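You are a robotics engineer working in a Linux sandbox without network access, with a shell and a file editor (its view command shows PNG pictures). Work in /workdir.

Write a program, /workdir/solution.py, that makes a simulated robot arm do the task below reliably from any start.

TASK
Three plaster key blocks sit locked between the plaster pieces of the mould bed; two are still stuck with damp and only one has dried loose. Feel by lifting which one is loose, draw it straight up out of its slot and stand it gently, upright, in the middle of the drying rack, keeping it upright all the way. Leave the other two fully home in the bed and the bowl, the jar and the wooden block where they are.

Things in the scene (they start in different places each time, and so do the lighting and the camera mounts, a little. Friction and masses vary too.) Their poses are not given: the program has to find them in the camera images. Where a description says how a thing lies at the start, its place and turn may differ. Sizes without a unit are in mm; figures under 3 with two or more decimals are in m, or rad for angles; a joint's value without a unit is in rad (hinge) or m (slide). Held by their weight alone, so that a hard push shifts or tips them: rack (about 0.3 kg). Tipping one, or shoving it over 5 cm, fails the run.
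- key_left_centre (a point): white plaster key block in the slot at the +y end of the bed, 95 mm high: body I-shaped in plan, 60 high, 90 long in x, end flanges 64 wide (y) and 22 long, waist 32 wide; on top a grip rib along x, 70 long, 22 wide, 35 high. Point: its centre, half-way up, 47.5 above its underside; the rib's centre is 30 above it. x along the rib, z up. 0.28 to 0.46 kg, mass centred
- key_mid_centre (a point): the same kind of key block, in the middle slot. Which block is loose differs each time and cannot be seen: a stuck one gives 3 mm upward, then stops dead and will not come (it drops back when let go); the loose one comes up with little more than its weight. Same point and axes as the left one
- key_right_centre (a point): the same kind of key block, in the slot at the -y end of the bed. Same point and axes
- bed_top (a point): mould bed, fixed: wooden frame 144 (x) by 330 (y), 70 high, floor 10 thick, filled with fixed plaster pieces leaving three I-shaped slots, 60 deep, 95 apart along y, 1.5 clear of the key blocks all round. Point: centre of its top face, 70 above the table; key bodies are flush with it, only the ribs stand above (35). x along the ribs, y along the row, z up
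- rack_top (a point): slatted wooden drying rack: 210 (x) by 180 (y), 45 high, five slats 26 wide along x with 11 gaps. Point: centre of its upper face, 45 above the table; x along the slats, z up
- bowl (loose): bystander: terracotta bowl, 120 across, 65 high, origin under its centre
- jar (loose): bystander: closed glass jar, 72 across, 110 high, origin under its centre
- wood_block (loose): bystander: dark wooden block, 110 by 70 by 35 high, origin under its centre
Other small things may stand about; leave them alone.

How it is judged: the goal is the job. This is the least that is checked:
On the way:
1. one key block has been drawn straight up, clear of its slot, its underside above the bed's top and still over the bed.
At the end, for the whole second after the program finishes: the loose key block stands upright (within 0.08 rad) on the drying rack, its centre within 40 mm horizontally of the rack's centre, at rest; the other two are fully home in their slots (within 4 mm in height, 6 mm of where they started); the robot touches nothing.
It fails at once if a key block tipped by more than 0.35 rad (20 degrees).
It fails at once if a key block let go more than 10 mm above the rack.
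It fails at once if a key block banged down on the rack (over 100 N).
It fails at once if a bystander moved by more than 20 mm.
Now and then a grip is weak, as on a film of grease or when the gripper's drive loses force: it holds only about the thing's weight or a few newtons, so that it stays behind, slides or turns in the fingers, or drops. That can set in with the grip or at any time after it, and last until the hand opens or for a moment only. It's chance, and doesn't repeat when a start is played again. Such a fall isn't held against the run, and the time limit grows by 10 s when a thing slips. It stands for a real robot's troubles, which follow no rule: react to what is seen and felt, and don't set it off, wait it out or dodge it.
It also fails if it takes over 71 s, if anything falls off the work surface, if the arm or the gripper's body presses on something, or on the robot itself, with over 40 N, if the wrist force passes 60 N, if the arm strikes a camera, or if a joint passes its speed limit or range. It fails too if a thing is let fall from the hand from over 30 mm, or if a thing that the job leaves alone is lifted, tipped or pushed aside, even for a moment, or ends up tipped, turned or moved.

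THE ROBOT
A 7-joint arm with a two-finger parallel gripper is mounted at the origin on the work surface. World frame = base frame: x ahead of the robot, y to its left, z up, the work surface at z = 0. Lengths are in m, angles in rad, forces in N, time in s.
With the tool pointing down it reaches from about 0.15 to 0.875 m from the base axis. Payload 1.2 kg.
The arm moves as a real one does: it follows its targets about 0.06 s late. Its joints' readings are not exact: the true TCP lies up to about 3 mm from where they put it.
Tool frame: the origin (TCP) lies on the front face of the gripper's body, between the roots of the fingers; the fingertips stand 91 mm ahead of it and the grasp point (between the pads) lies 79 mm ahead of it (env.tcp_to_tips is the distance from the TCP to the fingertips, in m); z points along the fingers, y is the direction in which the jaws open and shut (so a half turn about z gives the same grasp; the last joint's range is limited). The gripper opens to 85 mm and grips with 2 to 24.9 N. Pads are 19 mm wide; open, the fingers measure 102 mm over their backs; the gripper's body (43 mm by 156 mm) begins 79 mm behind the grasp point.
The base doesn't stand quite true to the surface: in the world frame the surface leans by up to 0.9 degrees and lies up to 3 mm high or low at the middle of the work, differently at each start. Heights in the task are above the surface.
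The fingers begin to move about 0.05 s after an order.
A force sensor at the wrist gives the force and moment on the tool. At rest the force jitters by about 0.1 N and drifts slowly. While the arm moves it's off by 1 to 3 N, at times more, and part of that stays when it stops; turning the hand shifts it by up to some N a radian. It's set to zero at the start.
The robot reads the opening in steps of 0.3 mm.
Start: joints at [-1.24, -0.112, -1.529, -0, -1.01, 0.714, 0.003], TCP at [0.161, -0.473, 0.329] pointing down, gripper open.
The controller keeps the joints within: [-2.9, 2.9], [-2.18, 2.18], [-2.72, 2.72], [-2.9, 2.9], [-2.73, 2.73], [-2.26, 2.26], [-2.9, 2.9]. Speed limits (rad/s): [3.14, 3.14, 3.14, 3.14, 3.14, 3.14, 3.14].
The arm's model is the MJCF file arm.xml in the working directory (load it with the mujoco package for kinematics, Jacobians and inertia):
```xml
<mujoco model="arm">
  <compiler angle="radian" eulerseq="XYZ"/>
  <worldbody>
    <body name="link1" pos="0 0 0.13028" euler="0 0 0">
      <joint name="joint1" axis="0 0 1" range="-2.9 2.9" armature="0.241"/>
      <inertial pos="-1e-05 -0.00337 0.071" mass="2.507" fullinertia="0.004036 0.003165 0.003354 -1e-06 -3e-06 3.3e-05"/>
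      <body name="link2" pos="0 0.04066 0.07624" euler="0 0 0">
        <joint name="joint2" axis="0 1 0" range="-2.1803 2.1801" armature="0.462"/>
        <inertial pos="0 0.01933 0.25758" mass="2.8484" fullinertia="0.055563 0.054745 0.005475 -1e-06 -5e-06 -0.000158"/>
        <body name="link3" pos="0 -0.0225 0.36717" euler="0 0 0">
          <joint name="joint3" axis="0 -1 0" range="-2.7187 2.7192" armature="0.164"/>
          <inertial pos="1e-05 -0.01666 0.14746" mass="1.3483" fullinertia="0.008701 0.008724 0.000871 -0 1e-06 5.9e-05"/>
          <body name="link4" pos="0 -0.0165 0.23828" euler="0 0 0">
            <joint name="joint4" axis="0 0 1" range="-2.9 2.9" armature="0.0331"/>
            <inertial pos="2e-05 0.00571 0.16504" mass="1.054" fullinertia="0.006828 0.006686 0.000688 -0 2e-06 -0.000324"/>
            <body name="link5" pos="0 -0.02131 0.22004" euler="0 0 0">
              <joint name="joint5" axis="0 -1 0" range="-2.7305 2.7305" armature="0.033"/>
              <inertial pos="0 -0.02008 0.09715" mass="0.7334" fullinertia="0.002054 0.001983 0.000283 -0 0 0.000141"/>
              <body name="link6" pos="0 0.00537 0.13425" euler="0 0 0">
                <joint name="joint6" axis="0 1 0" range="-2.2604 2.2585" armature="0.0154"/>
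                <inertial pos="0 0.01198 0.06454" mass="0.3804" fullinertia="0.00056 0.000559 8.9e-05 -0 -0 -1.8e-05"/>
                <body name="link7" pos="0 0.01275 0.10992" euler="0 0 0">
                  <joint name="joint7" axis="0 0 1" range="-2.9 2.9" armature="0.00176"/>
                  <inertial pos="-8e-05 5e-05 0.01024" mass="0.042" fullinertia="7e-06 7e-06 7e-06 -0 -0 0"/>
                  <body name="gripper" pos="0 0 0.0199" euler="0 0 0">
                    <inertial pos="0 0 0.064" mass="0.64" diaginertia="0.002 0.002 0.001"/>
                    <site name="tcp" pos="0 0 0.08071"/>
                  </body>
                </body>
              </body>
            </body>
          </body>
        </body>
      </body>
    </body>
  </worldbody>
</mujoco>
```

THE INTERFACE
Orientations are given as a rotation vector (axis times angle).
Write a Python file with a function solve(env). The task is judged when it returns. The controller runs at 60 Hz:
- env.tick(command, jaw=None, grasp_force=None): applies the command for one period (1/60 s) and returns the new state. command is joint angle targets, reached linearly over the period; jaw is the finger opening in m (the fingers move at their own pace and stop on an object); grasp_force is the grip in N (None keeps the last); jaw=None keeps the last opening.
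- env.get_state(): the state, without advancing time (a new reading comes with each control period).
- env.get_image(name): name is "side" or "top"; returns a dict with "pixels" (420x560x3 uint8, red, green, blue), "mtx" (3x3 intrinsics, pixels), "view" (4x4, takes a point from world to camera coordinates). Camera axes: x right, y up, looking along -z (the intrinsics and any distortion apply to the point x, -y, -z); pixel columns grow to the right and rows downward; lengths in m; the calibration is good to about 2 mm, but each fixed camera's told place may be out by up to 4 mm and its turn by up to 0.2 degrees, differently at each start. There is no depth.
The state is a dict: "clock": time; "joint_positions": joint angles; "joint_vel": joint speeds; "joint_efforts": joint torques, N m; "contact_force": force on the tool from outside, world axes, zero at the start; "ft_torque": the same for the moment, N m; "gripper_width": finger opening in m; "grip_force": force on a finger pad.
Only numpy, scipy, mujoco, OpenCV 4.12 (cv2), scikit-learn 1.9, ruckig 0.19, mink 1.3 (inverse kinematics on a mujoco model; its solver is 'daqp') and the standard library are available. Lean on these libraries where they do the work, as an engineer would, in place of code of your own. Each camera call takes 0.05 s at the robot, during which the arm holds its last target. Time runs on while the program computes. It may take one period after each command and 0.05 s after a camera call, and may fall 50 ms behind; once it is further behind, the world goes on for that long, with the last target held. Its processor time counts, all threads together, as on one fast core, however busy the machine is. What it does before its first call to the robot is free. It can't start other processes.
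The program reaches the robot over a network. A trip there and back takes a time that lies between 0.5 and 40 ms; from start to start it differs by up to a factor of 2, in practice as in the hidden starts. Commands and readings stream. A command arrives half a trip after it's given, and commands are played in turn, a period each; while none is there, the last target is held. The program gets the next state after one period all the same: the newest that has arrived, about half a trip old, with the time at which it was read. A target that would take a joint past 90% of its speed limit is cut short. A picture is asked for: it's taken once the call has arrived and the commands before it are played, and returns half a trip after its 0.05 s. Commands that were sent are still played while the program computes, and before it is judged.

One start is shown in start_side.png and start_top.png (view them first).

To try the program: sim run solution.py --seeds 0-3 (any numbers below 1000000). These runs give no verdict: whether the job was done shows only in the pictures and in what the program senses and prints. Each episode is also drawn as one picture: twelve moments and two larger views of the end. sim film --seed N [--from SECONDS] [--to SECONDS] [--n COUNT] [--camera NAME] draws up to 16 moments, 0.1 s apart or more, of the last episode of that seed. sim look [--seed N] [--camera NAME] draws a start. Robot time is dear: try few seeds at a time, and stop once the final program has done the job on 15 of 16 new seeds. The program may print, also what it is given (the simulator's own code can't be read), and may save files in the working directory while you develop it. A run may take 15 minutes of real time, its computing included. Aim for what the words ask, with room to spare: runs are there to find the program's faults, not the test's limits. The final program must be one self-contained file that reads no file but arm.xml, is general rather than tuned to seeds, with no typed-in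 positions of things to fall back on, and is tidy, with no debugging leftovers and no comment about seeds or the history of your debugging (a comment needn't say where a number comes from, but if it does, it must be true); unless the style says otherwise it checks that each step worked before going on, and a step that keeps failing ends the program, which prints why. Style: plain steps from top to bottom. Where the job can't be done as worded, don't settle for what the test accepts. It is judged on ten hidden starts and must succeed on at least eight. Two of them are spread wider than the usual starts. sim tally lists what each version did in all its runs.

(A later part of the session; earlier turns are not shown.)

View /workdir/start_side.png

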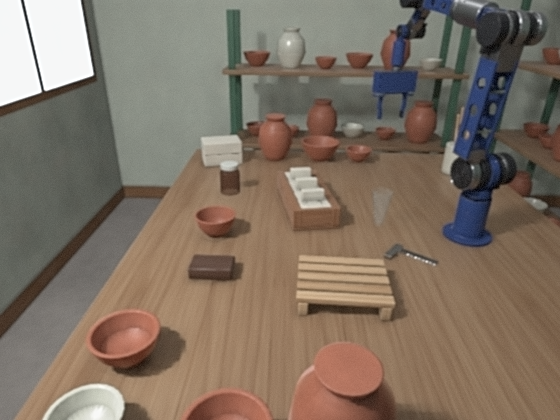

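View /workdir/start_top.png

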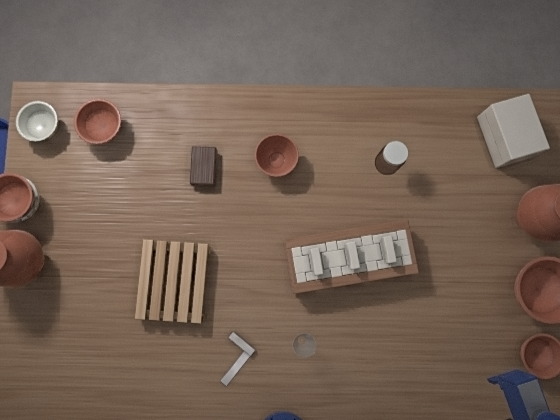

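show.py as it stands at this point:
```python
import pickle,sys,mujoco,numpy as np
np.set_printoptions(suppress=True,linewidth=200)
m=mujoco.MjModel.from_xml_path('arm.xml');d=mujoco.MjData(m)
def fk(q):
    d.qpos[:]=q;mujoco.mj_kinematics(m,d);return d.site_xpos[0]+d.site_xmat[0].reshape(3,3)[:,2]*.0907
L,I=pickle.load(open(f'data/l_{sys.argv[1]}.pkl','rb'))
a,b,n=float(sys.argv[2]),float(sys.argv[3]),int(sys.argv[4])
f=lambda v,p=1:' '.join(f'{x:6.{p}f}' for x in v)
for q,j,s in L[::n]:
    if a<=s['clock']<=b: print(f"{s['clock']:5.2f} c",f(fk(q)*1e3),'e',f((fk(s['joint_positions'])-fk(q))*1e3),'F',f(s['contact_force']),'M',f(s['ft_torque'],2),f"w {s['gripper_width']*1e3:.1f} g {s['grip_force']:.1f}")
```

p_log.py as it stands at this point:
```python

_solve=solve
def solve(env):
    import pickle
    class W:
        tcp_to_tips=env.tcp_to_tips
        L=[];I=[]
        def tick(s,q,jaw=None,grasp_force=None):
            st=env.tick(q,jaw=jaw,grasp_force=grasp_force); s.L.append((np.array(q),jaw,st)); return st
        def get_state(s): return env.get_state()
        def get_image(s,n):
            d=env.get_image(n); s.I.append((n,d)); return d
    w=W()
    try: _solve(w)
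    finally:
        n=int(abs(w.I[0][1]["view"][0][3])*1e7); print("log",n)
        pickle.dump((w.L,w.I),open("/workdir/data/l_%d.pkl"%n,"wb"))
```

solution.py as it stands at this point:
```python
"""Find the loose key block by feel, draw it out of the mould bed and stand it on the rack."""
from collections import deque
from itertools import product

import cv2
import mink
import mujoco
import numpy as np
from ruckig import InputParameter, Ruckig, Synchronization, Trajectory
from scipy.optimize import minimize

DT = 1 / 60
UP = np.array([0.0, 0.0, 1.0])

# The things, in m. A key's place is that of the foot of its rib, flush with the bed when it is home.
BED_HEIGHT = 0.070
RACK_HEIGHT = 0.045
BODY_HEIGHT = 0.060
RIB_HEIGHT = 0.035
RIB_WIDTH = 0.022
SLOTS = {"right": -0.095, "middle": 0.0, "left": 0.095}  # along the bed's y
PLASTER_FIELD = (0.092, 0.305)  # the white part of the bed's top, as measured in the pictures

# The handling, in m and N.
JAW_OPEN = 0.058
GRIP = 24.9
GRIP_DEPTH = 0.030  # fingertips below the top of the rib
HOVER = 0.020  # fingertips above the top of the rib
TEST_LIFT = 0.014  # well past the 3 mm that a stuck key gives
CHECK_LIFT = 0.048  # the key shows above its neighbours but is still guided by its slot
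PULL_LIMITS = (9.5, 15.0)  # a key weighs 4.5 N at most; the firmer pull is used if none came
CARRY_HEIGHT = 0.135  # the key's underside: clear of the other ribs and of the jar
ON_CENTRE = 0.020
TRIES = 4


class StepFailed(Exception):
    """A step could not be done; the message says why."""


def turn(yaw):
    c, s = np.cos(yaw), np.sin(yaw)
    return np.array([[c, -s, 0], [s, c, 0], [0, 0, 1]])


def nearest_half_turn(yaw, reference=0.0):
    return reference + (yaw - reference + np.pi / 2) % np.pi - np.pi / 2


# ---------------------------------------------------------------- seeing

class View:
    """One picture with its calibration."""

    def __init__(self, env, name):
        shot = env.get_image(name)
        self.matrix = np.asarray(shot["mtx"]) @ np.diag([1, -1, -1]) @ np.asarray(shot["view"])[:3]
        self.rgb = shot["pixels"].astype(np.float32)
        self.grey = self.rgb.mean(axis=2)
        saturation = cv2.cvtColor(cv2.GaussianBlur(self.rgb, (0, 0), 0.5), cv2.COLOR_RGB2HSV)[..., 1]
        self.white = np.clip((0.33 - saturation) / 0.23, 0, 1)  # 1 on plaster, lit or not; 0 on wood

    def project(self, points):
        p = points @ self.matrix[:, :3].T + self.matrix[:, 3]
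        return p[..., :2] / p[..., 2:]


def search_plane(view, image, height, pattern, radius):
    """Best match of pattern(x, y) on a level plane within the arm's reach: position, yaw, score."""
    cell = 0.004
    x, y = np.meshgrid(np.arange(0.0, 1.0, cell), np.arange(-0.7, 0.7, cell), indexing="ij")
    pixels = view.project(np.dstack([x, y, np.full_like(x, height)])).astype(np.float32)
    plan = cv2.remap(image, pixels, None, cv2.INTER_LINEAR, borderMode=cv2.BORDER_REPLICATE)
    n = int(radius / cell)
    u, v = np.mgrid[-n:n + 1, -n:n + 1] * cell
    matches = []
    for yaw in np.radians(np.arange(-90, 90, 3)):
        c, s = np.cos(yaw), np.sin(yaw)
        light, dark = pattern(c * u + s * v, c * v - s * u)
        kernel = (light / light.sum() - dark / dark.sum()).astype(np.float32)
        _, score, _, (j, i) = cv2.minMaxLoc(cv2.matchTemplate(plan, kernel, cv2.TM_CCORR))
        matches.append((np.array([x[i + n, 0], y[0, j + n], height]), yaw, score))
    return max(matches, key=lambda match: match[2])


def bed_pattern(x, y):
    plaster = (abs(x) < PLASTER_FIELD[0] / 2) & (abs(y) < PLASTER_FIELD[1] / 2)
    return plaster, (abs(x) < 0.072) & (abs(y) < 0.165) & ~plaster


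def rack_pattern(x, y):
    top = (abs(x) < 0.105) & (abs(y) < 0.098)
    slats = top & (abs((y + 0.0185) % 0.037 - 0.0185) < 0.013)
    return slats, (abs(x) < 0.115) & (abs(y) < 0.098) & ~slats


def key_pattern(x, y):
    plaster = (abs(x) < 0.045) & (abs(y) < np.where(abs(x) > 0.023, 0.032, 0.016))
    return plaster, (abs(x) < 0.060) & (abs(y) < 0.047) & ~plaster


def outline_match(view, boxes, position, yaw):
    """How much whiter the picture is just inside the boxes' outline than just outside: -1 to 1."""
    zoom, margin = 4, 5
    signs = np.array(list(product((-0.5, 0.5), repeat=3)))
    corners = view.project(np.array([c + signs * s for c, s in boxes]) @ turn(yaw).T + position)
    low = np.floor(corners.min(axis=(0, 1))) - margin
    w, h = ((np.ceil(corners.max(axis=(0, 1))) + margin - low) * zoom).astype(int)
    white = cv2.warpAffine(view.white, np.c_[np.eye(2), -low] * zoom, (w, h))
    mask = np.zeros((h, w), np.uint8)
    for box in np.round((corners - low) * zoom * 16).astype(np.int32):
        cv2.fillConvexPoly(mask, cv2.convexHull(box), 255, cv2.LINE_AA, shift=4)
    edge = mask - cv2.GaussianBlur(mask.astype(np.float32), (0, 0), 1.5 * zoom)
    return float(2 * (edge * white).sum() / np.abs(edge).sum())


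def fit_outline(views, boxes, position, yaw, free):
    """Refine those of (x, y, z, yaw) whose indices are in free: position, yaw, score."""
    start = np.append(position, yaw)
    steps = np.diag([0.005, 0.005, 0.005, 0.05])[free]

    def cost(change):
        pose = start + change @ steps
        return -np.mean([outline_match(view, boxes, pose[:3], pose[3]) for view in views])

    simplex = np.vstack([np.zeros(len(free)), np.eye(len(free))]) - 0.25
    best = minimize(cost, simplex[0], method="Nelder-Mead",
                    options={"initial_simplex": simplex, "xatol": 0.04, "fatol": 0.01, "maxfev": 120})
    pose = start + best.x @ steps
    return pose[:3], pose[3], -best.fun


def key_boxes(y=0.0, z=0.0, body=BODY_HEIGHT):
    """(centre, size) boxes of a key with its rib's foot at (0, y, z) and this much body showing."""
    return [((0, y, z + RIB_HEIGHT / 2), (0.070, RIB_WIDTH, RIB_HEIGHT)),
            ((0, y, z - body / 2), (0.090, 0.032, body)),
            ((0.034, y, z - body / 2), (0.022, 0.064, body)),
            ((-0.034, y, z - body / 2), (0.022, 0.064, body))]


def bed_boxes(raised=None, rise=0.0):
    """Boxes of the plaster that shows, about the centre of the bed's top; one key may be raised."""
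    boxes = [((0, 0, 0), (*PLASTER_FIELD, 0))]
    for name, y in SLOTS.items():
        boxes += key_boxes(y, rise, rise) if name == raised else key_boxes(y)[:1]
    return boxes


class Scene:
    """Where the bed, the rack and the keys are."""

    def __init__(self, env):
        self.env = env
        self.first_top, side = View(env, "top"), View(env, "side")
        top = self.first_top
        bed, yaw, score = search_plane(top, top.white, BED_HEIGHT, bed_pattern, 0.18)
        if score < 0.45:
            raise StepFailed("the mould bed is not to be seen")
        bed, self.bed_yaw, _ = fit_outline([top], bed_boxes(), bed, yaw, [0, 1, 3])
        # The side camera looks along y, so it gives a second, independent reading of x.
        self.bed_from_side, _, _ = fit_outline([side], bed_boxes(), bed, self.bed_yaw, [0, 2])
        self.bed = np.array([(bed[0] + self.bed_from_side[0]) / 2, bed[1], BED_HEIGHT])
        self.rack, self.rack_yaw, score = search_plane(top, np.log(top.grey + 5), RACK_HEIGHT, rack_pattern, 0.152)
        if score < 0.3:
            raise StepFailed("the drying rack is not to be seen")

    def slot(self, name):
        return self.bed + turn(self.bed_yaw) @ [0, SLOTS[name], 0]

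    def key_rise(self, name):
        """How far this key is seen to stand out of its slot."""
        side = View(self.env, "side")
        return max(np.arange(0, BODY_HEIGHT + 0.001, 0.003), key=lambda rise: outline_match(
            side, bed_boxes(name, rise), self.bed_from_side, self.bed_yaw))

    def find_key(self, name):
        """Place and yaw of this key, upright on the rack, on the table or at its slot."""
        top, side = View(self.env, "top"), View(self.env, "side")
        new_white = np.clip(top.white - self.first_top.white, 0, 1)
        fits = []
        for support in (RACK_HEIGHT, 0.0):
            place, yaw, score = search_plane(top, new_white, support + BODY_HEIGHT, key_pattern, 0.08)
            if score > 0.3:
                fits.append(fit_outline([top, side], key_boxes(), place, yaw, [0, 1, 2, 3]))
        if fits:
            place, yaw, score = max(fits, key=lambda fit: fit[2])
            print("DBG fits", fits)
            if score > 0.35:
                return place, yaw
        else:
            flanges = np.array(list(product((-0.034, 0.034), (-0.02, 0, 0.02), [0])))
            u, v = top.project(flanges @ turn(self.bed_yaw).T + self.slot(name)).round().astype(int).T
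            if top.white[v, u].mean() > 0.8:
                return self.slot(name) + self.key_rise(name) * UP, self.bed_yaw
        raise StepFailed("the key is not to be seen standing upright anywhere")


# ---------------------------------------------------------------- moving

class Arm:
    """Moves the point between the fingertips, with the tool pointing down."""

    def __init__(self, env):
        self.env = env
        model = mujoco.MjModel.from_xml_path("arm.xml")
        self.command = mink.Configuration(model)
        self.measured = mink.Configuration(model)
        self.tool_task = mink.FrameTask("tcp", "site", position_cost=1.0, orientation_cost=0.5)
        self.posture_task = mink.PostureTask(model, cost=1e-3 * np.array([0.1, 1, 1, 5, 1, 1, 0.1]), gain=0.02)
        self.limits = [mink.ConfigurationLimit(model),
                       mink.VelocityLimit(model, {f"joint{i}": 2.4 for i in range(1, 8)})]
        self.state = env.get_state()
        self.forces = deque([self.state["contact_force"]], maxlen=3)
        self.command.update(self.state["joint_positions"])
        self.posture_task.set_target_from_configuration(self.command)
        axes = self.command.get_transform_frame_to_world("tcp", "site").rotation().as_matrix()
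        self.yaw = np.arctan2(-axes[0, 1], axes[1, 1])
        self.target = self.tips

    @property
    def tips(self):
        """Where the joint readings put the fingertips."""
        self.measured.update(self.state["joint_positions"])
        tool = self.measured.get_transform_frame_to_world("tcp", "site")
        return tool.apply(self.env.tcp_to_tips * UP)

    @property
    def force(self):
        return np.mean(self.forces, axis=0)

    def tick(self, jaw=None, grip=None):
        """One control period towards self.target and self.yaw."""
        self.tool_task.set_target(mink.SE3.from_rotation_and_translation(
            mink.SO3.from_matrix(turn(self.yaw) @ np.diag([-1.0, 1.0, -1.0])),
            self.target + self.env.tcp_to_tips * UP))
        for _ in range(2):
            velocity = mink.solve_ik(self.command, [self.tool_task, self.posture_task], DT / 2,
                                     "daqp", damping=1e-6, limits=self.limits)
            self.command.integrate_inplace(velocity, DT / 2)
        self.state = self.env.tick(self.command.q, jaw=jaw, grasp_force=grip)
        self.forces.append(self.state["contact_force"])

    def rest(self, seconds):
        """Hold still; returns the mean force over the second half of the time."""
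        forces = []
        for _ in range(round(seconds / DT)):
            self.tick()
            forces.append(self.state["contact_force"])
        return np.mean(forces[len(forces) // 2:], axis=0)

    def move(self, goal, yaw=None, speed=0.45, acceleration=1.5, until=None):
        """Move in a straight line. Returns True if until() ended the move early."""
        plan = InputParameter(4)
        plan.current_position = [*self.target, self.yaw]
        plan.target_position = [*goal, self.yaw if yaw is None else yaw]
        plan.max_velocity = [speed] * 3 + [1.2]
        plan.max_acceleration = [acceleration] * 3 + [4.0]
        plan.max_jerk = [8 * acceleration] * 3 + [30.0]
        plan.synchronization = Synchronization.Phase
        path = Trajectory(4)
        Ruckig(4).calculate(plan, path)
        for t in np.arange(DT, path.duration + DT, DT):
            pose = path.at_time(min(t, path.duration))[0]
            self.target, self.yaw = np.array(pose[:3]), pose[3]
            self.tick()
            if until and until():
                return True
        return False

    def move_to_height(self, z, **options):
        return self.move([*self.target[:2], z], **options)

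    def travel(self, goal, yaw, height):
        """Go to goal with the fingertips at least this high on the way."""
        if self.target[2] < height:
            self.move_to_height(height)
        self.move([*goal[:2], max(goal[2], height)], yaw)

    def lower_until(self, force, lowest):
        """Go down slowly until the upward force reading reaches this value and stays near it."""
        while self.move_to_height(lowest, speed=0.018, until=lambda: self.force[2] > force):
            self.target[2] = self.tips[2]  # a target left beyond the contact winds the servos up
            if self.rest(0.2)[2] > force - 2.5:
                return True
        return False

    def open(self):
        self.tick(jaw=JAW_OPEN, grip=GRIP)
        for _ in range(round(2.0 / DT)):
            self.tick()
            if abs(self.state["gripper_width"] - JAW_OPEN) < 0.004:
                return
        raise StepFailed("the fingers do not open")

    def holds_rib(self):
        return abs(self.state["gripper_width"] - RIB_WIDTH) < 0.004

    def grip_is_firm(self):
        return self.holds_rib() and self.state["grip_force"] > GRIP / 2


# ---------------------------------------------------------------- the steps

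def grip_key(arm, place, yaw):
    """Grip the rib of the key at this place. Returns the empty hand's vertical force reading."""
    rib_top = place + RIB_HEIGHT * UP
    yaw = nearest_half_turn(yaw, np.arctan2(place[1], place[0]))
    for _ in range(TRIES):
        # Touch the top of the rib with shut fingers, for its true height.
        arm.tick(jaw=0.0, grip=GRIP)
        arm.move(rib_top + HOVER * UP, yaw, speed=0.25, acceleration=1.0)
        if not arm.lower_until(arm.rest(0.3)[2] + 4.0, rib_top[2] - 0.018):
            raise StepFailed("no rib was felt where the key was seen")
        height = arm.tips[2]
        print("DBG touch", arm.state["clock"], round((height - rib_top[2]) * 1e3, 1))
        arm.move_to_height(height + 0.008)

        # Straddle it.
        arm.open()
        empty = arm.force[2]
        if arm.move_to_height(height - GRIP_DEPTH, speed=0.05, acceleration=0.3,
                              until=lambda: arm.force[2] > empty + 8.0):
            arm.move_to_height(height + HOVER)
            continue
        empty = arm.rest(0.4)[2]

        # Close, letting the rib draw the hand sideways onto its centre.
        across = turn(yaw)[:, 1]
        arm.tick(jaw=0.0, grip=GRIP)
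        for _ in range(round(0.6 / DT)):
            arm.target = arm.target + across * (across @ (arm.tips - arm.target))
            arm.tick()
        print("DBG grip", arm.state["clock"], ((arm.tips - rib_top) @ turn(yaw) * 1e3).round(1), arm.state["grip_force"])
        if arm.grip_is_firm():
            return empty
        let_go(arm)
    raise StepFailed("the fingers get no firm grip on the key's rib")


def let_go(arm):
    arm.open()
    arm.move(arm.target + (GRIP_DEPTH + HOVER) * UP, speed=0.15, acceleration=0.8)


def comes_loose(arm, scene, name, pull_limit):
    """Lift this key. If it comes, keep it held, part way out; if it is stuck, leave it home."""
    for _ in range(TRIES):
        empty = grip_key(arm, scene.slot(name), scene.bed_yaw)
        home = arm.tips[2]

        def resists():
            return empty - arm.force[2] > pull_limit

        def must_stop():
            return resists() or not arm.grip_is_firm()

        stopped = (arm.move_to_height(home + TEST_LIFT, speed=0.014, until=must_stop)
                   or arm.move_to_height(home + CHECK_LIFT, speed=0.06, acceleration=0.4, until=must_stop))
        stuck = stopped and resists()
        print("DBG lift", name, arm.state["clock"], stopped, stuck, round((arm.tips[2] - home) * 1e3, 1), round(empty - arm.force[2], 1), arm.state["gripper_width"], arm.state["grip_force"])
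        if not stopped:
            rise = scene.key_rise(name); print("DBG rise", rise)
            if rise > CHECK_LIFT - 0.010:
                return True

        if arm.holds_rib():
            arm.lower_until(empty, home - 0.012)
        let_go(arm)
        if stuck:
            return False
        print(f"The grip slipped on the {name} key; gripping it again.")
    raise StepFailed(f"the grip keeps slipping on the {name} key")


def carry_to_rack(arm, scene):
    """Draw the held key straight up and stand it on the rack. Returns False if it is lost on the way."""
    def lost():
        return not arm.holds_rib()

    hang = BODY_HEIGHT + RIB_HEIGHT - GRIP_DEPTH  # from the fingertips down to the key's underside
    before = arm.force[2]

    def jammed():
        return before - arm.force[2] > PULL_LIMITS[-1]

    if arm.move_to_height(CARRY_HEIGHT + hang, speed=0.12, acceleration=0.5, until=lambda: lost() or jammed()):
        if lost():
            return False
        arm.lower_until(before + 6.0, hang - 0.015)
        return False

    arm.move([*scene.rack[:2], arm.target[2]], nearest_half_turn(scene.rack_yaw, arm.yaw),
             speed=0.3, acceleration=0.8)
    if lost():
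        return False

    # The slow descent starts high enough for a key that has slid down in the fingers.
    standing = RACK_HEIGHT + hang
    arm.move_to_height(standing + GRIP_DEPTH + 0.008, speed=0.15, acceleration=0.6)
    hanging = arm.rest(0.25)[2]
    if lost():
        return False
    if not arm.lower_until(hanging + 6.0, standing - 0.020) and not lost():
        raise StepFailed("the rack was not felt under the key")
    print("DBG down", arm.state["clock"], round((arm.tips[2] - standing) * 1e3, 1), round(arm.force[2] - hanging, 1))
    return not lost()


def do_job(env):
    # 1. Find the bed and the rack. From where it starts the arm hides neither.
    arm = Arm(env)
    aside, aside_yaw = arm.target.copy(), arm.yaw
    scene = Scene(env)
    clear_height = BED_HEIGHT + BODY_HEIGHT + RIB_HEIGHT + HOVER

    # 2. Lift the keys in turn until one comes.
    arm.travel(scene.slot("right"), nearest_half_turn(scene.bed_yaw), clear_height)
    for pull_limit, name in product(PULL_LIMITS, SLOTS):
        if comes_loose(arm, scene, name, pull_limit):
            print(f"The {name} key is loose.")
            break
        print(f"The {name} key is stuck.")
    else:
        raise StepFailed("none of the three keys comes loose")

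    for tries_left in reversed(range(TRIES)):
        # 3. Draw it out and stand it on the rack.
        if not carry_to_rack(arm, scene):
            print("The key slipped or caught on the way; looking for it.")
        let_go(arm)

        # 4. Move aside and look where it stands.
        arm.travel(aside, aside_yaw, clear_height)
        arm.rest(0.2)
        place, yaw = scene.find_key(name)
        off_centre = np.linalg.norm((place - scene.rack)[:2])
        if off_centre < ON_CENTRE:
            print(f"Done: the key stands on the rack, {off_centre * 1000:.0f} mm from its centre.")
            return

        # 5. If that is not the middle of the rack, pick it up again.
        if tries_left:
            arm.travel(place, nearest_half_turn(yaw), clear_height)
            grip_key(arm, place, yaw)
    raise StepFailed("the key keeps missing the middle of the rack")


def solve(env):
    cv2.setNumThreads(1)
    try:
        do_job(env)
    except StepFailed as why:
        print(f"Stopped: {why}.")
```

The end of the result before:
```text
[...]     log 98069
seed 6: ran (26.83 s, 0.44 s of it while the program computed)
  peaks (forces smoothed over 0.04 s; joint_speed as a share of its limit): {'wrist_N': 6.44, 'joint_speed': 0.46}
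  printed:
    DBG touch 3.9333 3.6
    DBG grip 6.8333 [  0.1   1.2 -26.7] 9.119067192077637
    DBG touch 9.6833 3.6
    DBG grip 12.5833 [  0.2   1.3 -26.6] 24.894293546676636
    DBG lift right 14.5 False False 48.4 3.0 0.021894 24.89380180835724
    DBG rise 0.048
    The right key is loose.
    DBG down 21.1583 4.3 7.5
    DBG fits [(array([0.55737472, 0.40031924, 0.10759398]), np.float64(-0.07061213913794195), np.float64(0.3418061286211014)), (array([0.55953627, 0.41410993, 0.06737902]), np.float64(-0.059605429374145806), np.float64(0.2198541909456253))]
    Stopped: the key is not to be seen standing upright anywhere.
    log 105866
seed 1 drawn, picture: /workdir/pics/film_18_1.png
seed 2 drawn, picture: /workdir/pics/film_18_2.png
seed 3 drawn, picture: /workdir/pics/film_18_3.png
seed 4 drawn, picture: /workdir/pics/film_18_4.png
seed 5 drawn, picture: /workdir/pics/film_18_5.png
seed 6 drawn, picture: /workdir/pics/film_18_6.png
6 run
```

```bash
cd /workdir; cat > t2.py <<'E'
from solution import *
import pickle
class E:
    def __init__(s,d): s.d=d
    def get_image(s,n): return s.d
out=[]
for n,p in ((231236,(.424,.384)),(105866,(.557,.4)),(101744,(.494,.376)),(98069,(.537,.268))):
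    L,I=pickle.load(open(f'data/l_{n}.pkl','rb')); row=[]
    for _,d in I[-2:]:
        v=View(E(d),''); u,w=v.project(np.array([*p,.1])).astype(int)
        for im in (v.rgb[...,::-1],np.dstack([v.white*255]*3)):
            row.append(cv2.resize(im[w-40:w+40,u-40:u+40],(320,320),interpolation=cv2.INTER_NEAREST))
    out.append(np.hstack(row))
cv2.imwrite('m.png',np.vstack(out).astype(np.uint8))
E
python t2.py; python show.py 101744 7.1 10.6 6
```

View /workdir/m.png

```text
 7.13 c  566.7 -256.9   72.3 e    0.1   -0.0   -0.2 F   -0.0    0.9    0.3 M   0.01  -0.04   0.01 w 21.9 g 24.8
 7.23 c  566.7 -256.9   72.9 e    0.1    0.0   -0.9 F    0.1    0.8    0.4 M  -0.01  -0.06   0.01 w 21.9 g 24.8
 7.33 c  566.7 -256.9   74.3 e   -0.2    0.1   -2.3 F    0.3    0.9   -0.1 M  -0.04  -0.16   0.01 w 21.9 g 24.8
 7.43 c  566.7 -256.9   75.7 e   -0.9    0.5   -3.7 F    0.7    0.8   -0.7 M  -0.04  -0.25  -0.01 w 21.9 g 24.8
 7.53 c  566.7 -256.9   77.1 e   -1.3    0.8   -5.0 F    1.4    0.8   -3.4 M  -0.11  -0.39   0.01 w 21.9 g 24.8
 7.63 c  566.7 -256.9   78.5 e   -1.3    0.8   -4.9 F    1.5    0.9   -3.5 M  -0.06  -0.41   0.01 w 21.9 g 24.8
 7.73 c  566.7 -256.9   79.9 e   -1.4    0.8   -5.0 F    1.7    0.6   -7.7 M  -0.14  -0.54   0.01 w 21.9 g 24.8
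 7.83 c  566.7 -256.9   80.4 e   -1.4    0.8   -5.3 F    3.0   -0.1  -12.6 M  -0.24  -0.78   0.01 w 21.9 g 24.8
 7.93 c  566.7 -256.9   78.6 e   -1.4    0.8   -3.6 F    3.0   -0.2  -12.7 M  -0.25  -0.79   0.02 w 21.9 g 24.8
 8.03 c  566.7 -256.9   76.8 e   -1.4    0.8   -1.8 F    2.9   -0.0  -12.6 M  -0.23  -0.76   0.04 w 21.9 g 24.8
 8.13 c  566.7 -256.9   75.0 e   -1.4    0.8   -0.0 F    1.9    0.4  -11.9 M  -0.14  -0.58   0.06 w 21.9 g 24.8
 8.23 c  566.7 -256.9   73.2 e   -1.3    0.8    1.8 F    0.6    1.0  -10.7 M  -0.03  -0.33   0.07 w 21.9 g 24.8
 8.33 c  566.7 -256.9   71.4 e   -1.3    0.8    3.6 F   -0.7    1.5   -9.5 M   0.08  -0.09   0.06 w 21.9 g 24.8
 8.43 c  566.7 -256.9   69.6 e   -0.7    0.3    5.3 F   -0.9    1.1   -5.3 M   0.04   0.10   0.01 w 21.9 g 24.8
 8.53 c  566.7 -256.9   67.8 e    1.3   -0.6    6.9 F   -0.6    1.6   -2.4 M   0.06   0.19   0.00 w 21.9 g 24.8
 8.63 c  566.7 -256.9   66.0 e    1.3   -0.5    6.8 F   -0.9    1.2   -2.6 M   0.04   0.24   0.04 w 21.9 g 24.8
 8.73 c  566.7 -256.9   72.0 e    1.5   -0.7    0.0 F   -0.1    1.4   -0.3 M   0.20   0.22   0.05 w 21.9 g 24.9
 8.83 c  566.7 -256.9   72.0 e    1.2   -0.5    0.2 F   -0.1    0.8   -1.2 M   0.01  -0.00   0.00 w 21.9 g 24.8
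 8.93 c  566.7 -256.9   72.0 e    1.2   -0.5    0.2 F    0.3    1.1   -0.6 M   0.01   0.02   0.00 w 21.9 g 24.8
 9.03 c  566.7 -256.9   72.0 e    1.3   -0.4    0.2 F   -0.0    1.4    0.0 M   0.00  -0.01   0.00 w 28.8 g 0.0
 9.13 c  566.7 -256.9   72.0 e    0.1    0.1    0.1 F   -0.1    1.1   -0.2 M   0.00   0.00   0.01 w 41.1 g 0.0
 9.23 c  566.7 -256.9   72.0 e   -0.1    0.1    0.1 F    0.0    1.2   -0.1 M   0.00  -0.01   0.00 w 53.7 g 0.0
 9.33 c  566.7 -256.9   72.6 e    0.0    0.0   -0.3 F   -0.0    1.1   -0.1 M  -0.01  -0.00   0.01 w 57.4 g 0.0
 9.43 c  566.7 -256.9   78.4 e   -0.2    0.1   -4.9 F    0.4    1.6    0.1 M  -0.01  -0.01   0.01 w 57.9 g 0.0
 9.53 c  566.7 -256.9   91.1 e   -1.2    0.6  -11.2 F    0.2    1.0   -1.3 M  -0.00   0.01   0.01 w 57.9 g 0.0
 9.63 c  566.7 -256.9  105.9 e   -1.1    0.6  -10.9 F   -0.1    0.1   -0.8 M  -0.01   0.00   0.00 w 57.9 g 0.0
 9.73 c  566.7 -256.9  117.5 e    0.9   -0.3   -6.2 F    0.4    0.3    0.0 M  -0.01  -0.01   0.00 w 57.9 g 0.0
 9.83 c  566.7 -256.9  121.8 e    1.4   -0.5   -0.4 F    0.2    1.1    0.3 M  -0.01   0.00   0.00 w 57.9 g 0.0
 9.93 c  566.7 -256.9  122.0 e    0.7   -0.2    0.8 F   -0.2    0.9   -0.3 M  -0.01   0.00   0.01 w 57.9 g 0.0
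10.03 c  567.1 -254.8  122.1 e   -0.3   -2.1    0.8 F   -0.2    1.3    0.1 M  -0.01   0.00   0.01 w 52.9 g 0.0
10.13 c  568.8 -244.3  122.4 e   -1.3  -11.8    1.6 F    0.4    0.6   -0.1 M  -0.02  -0.04   0.01 w 40.9 g 0.0
10.23 c  572.1 -224.3  123.0 e   -3.2  -19.6    1.5 F   -1.2   -0.6    0.4 M  -0.07   0.02   0.01 w 27.8 g 0.0
10.33 c  576.1 -199.7  123.8 e   -2.0  -16.8    1.1 F    0.6    0.7   -0.6 M   0.02  -0.01   0.00 w 15.0 g 0.0
10.43 c  579.7 -178.3  124.5 e   -0.2  -10.4    1.3 F   -0.9    1.1    0.7 M  -0.00  -0.00   0.00 w 3.2 g 0.0
10.53 c  581.7 -166.2  124.9 e    1.1   -2.6    1.7 F    0.1    2.2   -0.5 M   0.02  -0.00   0.00 w 0.5 g 0.0
```

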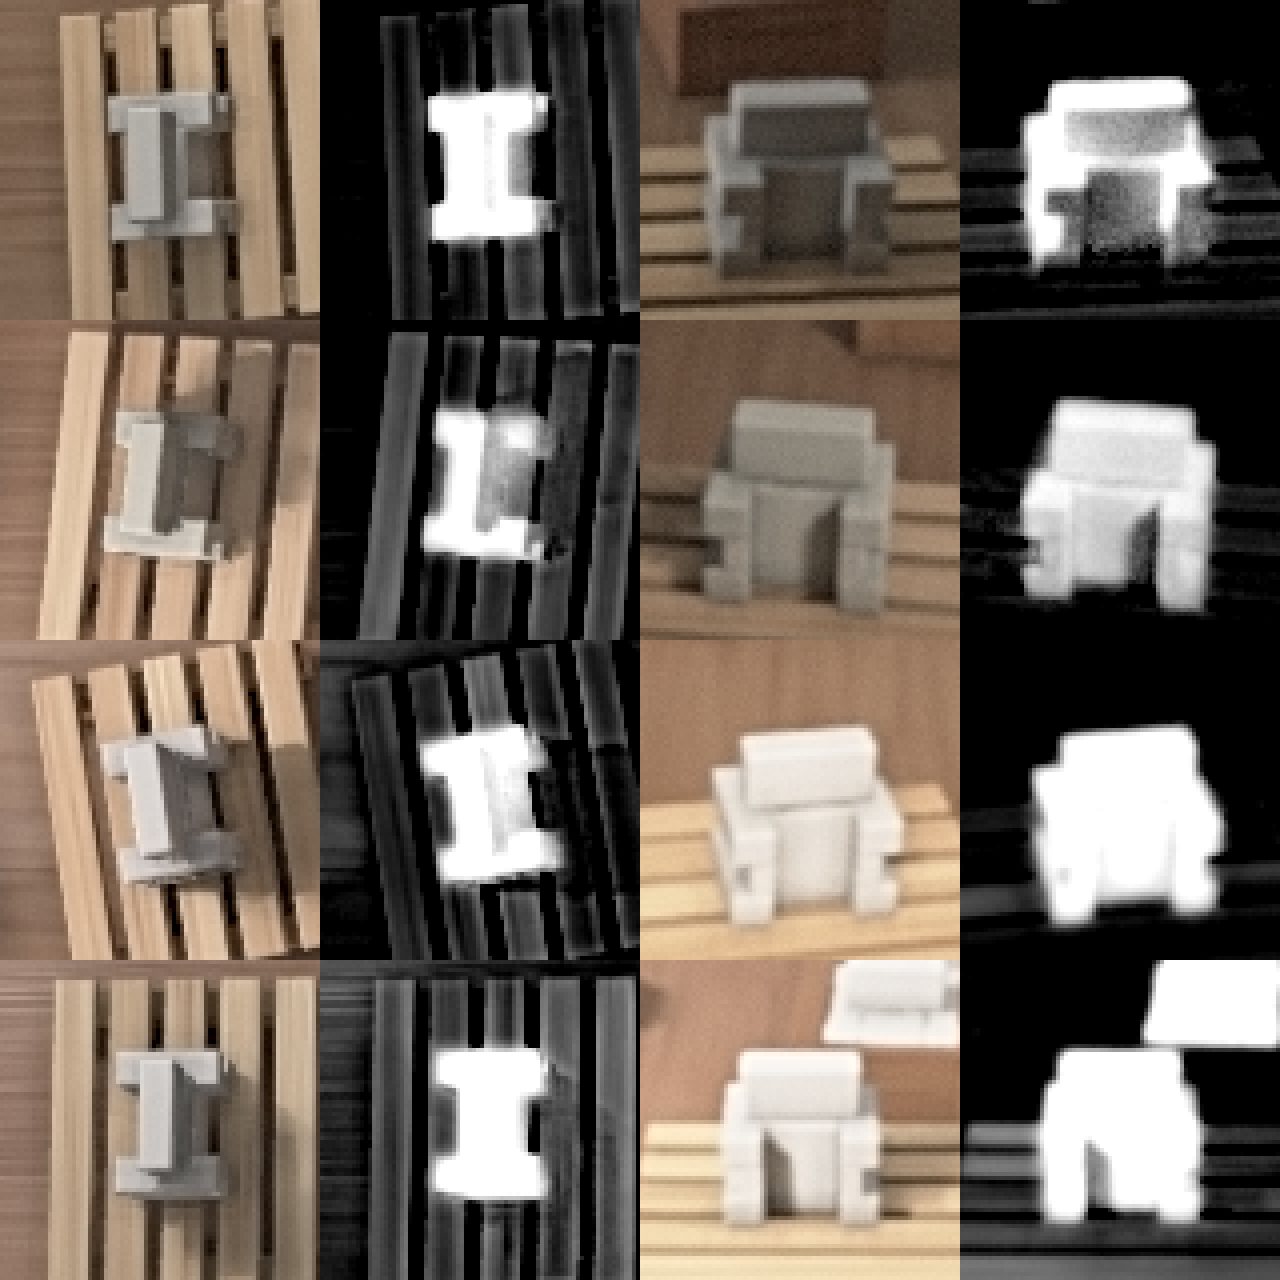

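```bash
cd /workdir; python - <<'E'
s=open('solution.py').read()
s=s.replace('''            if score > 0.35:
                return''','''            underside = place[2] - BODY_HEIGHT
            if score > 0.25 and min(abs(underside), abs(underside - RACK_HEIGHT)) < 0.015:
                return''')
open('solution.py','w').write(s)
l=open('p_log.py').read()
l=l.replace("            st=env.tick(","""            m=MON.get('arm')
            if m is not None and not MON.get('done'):
                sc=MON['scene']; d=np.linalg.norm((m.target-sc.rack)[:2])
                if MON.get('on') or (COND):
                    if not MON.get('on'): print('INJECT',m.state['clock'])
                    MON['on']=1
                    if jaw and jaw>.04: MON['done']=1
                    else: grasp_force=2.0; jaw=0.0 if MON.setdefault('n',0)>14 else 0.0225; MON['n']+=1
            st=env.tick(""")
l+='''
MON={}
_c=carry_to_rack
def carry_to_rack(arm,scene):
    MON.update(arm=arm,scene=scene); return _c(arm,scene)
'''
open('p_inj.py','w').write(l)
E
r(){ (cat solution.py; sed "s/COND/$2/" p_inj.py) > inj.py; sim run inj.py --seeds $1 | grep -v "DBG \(lift\|rise\)"; }
r 1 "m.target[2]>0.18"; r 0 "d<0.24"; r 6 "d<0.06"; r 5 "d<0.001 and m.target[2]<0.17"
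```

```text
seed 1: ran (22.03 s, 0.37 s of it while the program computed)
  peaks (forces smoothed over 0.04 s; joint_speed as a share of its limit): {'wrist_N': 5.7, 'joint_speed': 0.51}
  printed:
    DBG touch 4.2417 1.7
    DBG grip 7.1417 [  0.3  -4.7 -28.6] 24.836736917495728
    The right key is loose.
    INJECT 9.75
    The key slipped or caught on the way; looking for it.
    DBG fits [(array([ 0.46856972, -0.3262976 ,  0.10309884]), np.float64(-0.14084649486730302), np.float64(0.19336042925715446)), (array([ 0.47058071, -0.33649875,  0.06889186]), np.float64(-0.18595286551180626), np.float64(0.2526916489005089))]
    Stopped: no rib was felt where the key was seen.
    log 231236
seed 1 drawn, picture: /workdir/pics/film_19_1.png
1 run
seed 0: ran (34.78 s, 0.78 s of it while the program computed)
  peaks (forces smoothed over 0.04 s; joint_speed as a share of its limit): {'wrist_N': 6.45, 'joint_speed': 0.49}
  printed:
    DBG touch 4.1083 0.7
    DBG grip 7.0083 [ -0.1   0.  -29.7] 24.812011420726776
    The right key is loose.
    INJECT 11.5333
    The key slipped or caught on the way; looking for it.
    DBG fits [(array([0.41833922, 0.1215305 , 0.06473667]), np.float64(-0.314821603668272), np.float64(0.4573953002691269)), (array([0.4183943 , 0.12140136, 0.0641165 ]), np.float64(-0.3209900170780126), np.float64(0.4596095085144043))]
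    DBG touch 20.675 -0.4
    DBG grip 23.575 [ -0.6  -1.2 -30.5] 24.759282767772675
    DBG down 29.325 5.2 8.3
    DBG fits [(array([0.42489659, 0.28961198, 0.11032152]), np.float64(-0.1978768046418661), np.float64(0.4213417023420334)), (array([0.4270034 , 0.30014953, 0.06872623]), np.float64(-0.2093437382396738), np.float64(0.2639494016766548))]
    Done: the key stands on the rack, 2 mm from its centre.
    log 18813
seed 0 drawn, picture: /workdir/pics/film_20_0.png
1 run
seed 6: ran (17.56 s, 0.45 s of it while the program computed)
  peaks (forces smoothed over 0.04 s; joint_speed as a share of its limit): {'wrist_N': 6.42, 'joint_speed': 0.46}
  printed:
    DBG touch 3.9333 3.6
    DBG grip 6.8333 [  0.1   1.1 -26.7] 24.891924262046814
    The right key is loose.
    INJECT 11.675
    The key slipped or caught on the way; looking for it.
    DBG fits [(array([0.55363624, 0.58069911, 0.10222227]), np.float64(-0.0606509726047668), np.float64(0.17948821559548378)), (array([0.55804745, 0.6018475 , 0.06100801]), np.float64(-0.025761218424273098), np.float64(0.24253413826227188))]
    Stopped: the key is not to be seen standing upright anywhere.
    log 105866
seed 6 drawn, picture: /workdir/pics/film_21_6.png
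1 run
seed 5: ran (48.1 s, 0.64 s of it while the program computed)
  peaks (forces smoothed over 0.04 s; joint_speed as a share of its limit): {'wrist_N': 13.76, 'joint_speed': 0.46}
  printed:
    DBG touch 4.2583 -2.4
    DBG grip 7.1583 [  0.    0.1 -32.5] 24.792679846286774
    The right key is stuck.
    DBG touch 12.3917 -1.2
    DBG grip 15.2917 [  0.    0.  -31.3] 24.79183852672577
    The middle key is loose.
    INJECT 20.2
    The key slipped or caught on the way; looking for it.
    DBG fits [(array([0.51359375, 0.24801038, 0.10864471]), np.float64(-0.0023699815341257577), np.float64(0.4162501096725464)), (array([0.5173046 , 0.25767792, 0.06079034]), np.float64(0.0012644807952024786), np.float64(0.2522829081863165))]
    DBG touch 28.9167 -0.9
    DBG grip 31.8167 [ -0.    0.4 -31. ] 11.257356405258179
    DBG touch 34.8667 -0.9
    DBG grip 37.7667 [  0.1   0.4 -31. ] 24.897637367248535
    DBG down 42.7 3.1 7.5
    DBG fits [(array([0.53650392, 0.26750555, 0.10917591]), np.float64(-0.035346723752933226), np.float64(0.3887457698583603)), (array([0.54150556, 0.27674641, 0.06349545]), np.float64(0.006282779931547439), np.float64(0.2278948463499546))]
    Done: the key stands on the rack, 1 mm from its centre.
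    log 98069
seed 5 drawn, picture: /workdir/pics/film_22_5.png
1 run
```

View /workdir/pics/film_19_1.png

View /workdir/pics/film_21_6.png

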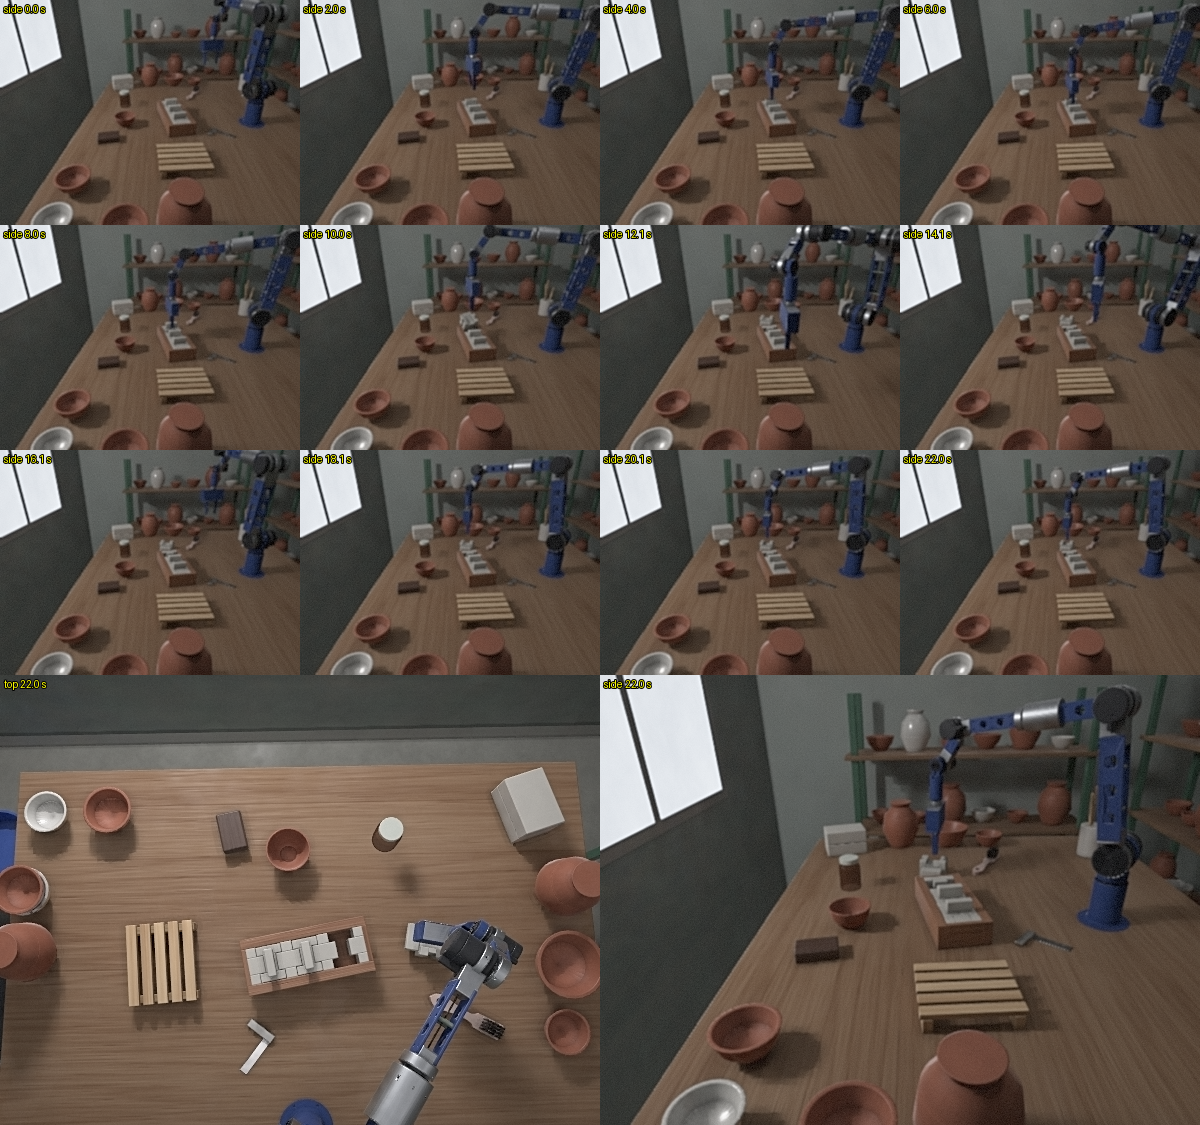

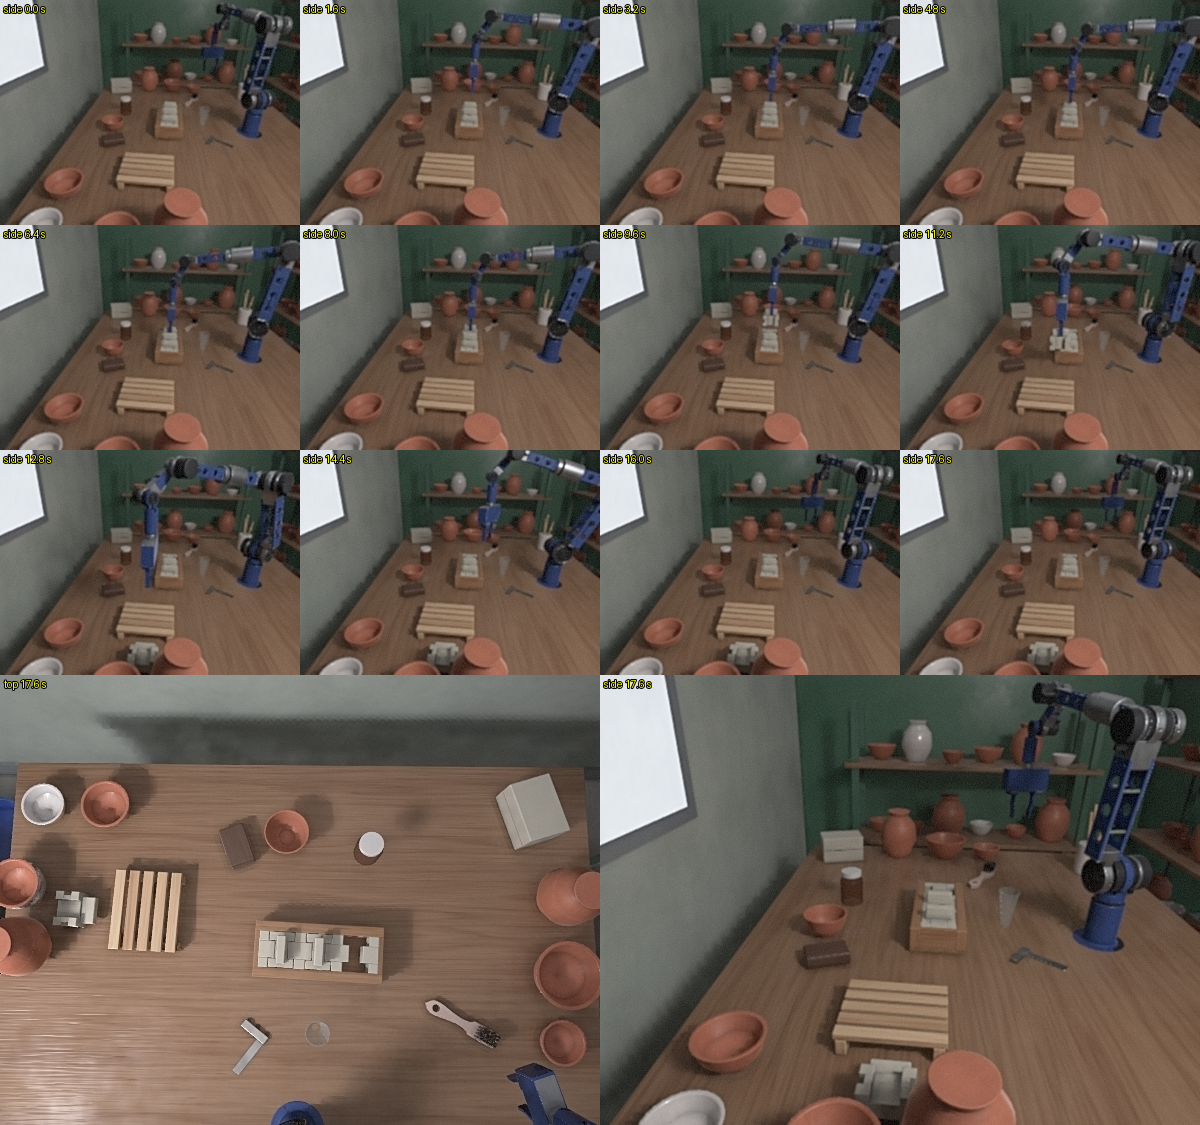

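```bash
cd /workdir; python - <<'E'
s=open('solution.py').read()
i=s.index('        fits = []\n'); j=s.index('\n\n# ---------------------------------------------------------------- moving')
s=s[:i]+'''        standing, lying = [], []
        for support in (RACK_HEIGHT, 0.0):
            place, yaw, score = search_plane(top, new_white, support + BODY_HEIGHT, key_pattern, 0.08)
            if score > 0.3:
                standing.append(fit_outline([top, side], key_boxes(), place, yaw, [0, 1, 2, 3]))
                lying += [fit_outline([top, side], lying_key_boxes(way), place, yaw, [0, 1, 3])[2]
                          for way in (-1, 1)]

        if not standing:  # no new plaster off the bed: has the key dropped back at its slot?
            flanges = np.array(list(product((-0.034, 0.034), (-0.02, 0, 0.02), [0])))
            u, v = top.project(flanges @ turn(self.bed_yaw).T + self.slot(name)).round().astype(int).T
            if top.white[v, u].mean() < 0.8:
                raise StepFailed("the key is not on the rack, on the table or at its slot")
            return self.slot(name) + self.key_rise(name) * UP, self.bed_yaw

        place, yaw, score = max(standing, key=lambda fit: fit[2])
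        print("DBG fit", place.round(3), round(score, 2), np.round(lying, 2))
        underside = place[2] - BODY_HEIGHT
        if score < max(0.2, *lying) or min(abs(underside), abs(underside - RACK_HEIGHT)) > 0.018:
            raise StepFailed("the key does not look upright")
        return place, yaw
'''+s[j:]
s=s.replace('''def bed_boxes(''','''def lying_key_boxes(way):
    """Boxes of the key rolled onto its side where it stood, the rib towards +y (way 1) or -y (-1)."""
    return [((x, way * (z + 0.020), 0.032 - BODY_HEIGHT), (length, height, width))
            for (x, _, z), (length, width, height) in key_boxes()]


def bed_boxes(''')
open('solution.py','w').write(s)
E
cat > t3.py <<'E'
from solution import *
import pickle,glob,time
class E:
    def __init__(s,I): s.I=I
    def get_image(s,n): return s.I.pop(0)[1]
for f in glob.glob('data/l_*.pkl'):
    L,I=pickle.load(open(f,'rb')); sc=Scene(E(I[:2]+I[-2:])); print(f,end=' '); t=time.time()
    try: sc.find_key('right')
    except StepFailed as e: print('  ->',e)
    print('  ',round(time.time()-t,2))
E
python t3.py
```

```text
data/l_100254.pkl DBG fit [0.412 0.255 0.106] 0.38 [0.25 0.21 0.13 0.15]
   0.5
data/l_18813.pkl DBG fit [0.425 0.29  0.11 ] 0.42 [0.25 0.2  0.19 0.18]
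   0.59
data/l_231236.pkl DBG fit [ 0.471 -0.336  0.069] 0.25 [0.15 0.28 0.26 0.41]
  -> the key does not look upright
   0.4
data/l_105866.pkl DBG fit [0.558 0.602 0.061] 0.24 [0.21 0.13 0.31 0.16]
  -> the key does not look upright
   0.67
data/l_98069.pkl DBG fit [0.537 0.268 0.109] 0.39 [0.24 0.21 0.15 0.13]
   0.43
data/l_127222.pkl DBG fit [0.487 0.297 0.105] 0.4 [0.23 0.23 0.14 0.17]
   0.41
data/l_101744.pkl DBG fit [0.494 0.376 0.106] 0.43 [0.27 0.23 0.13 0.13]
   0.61
```

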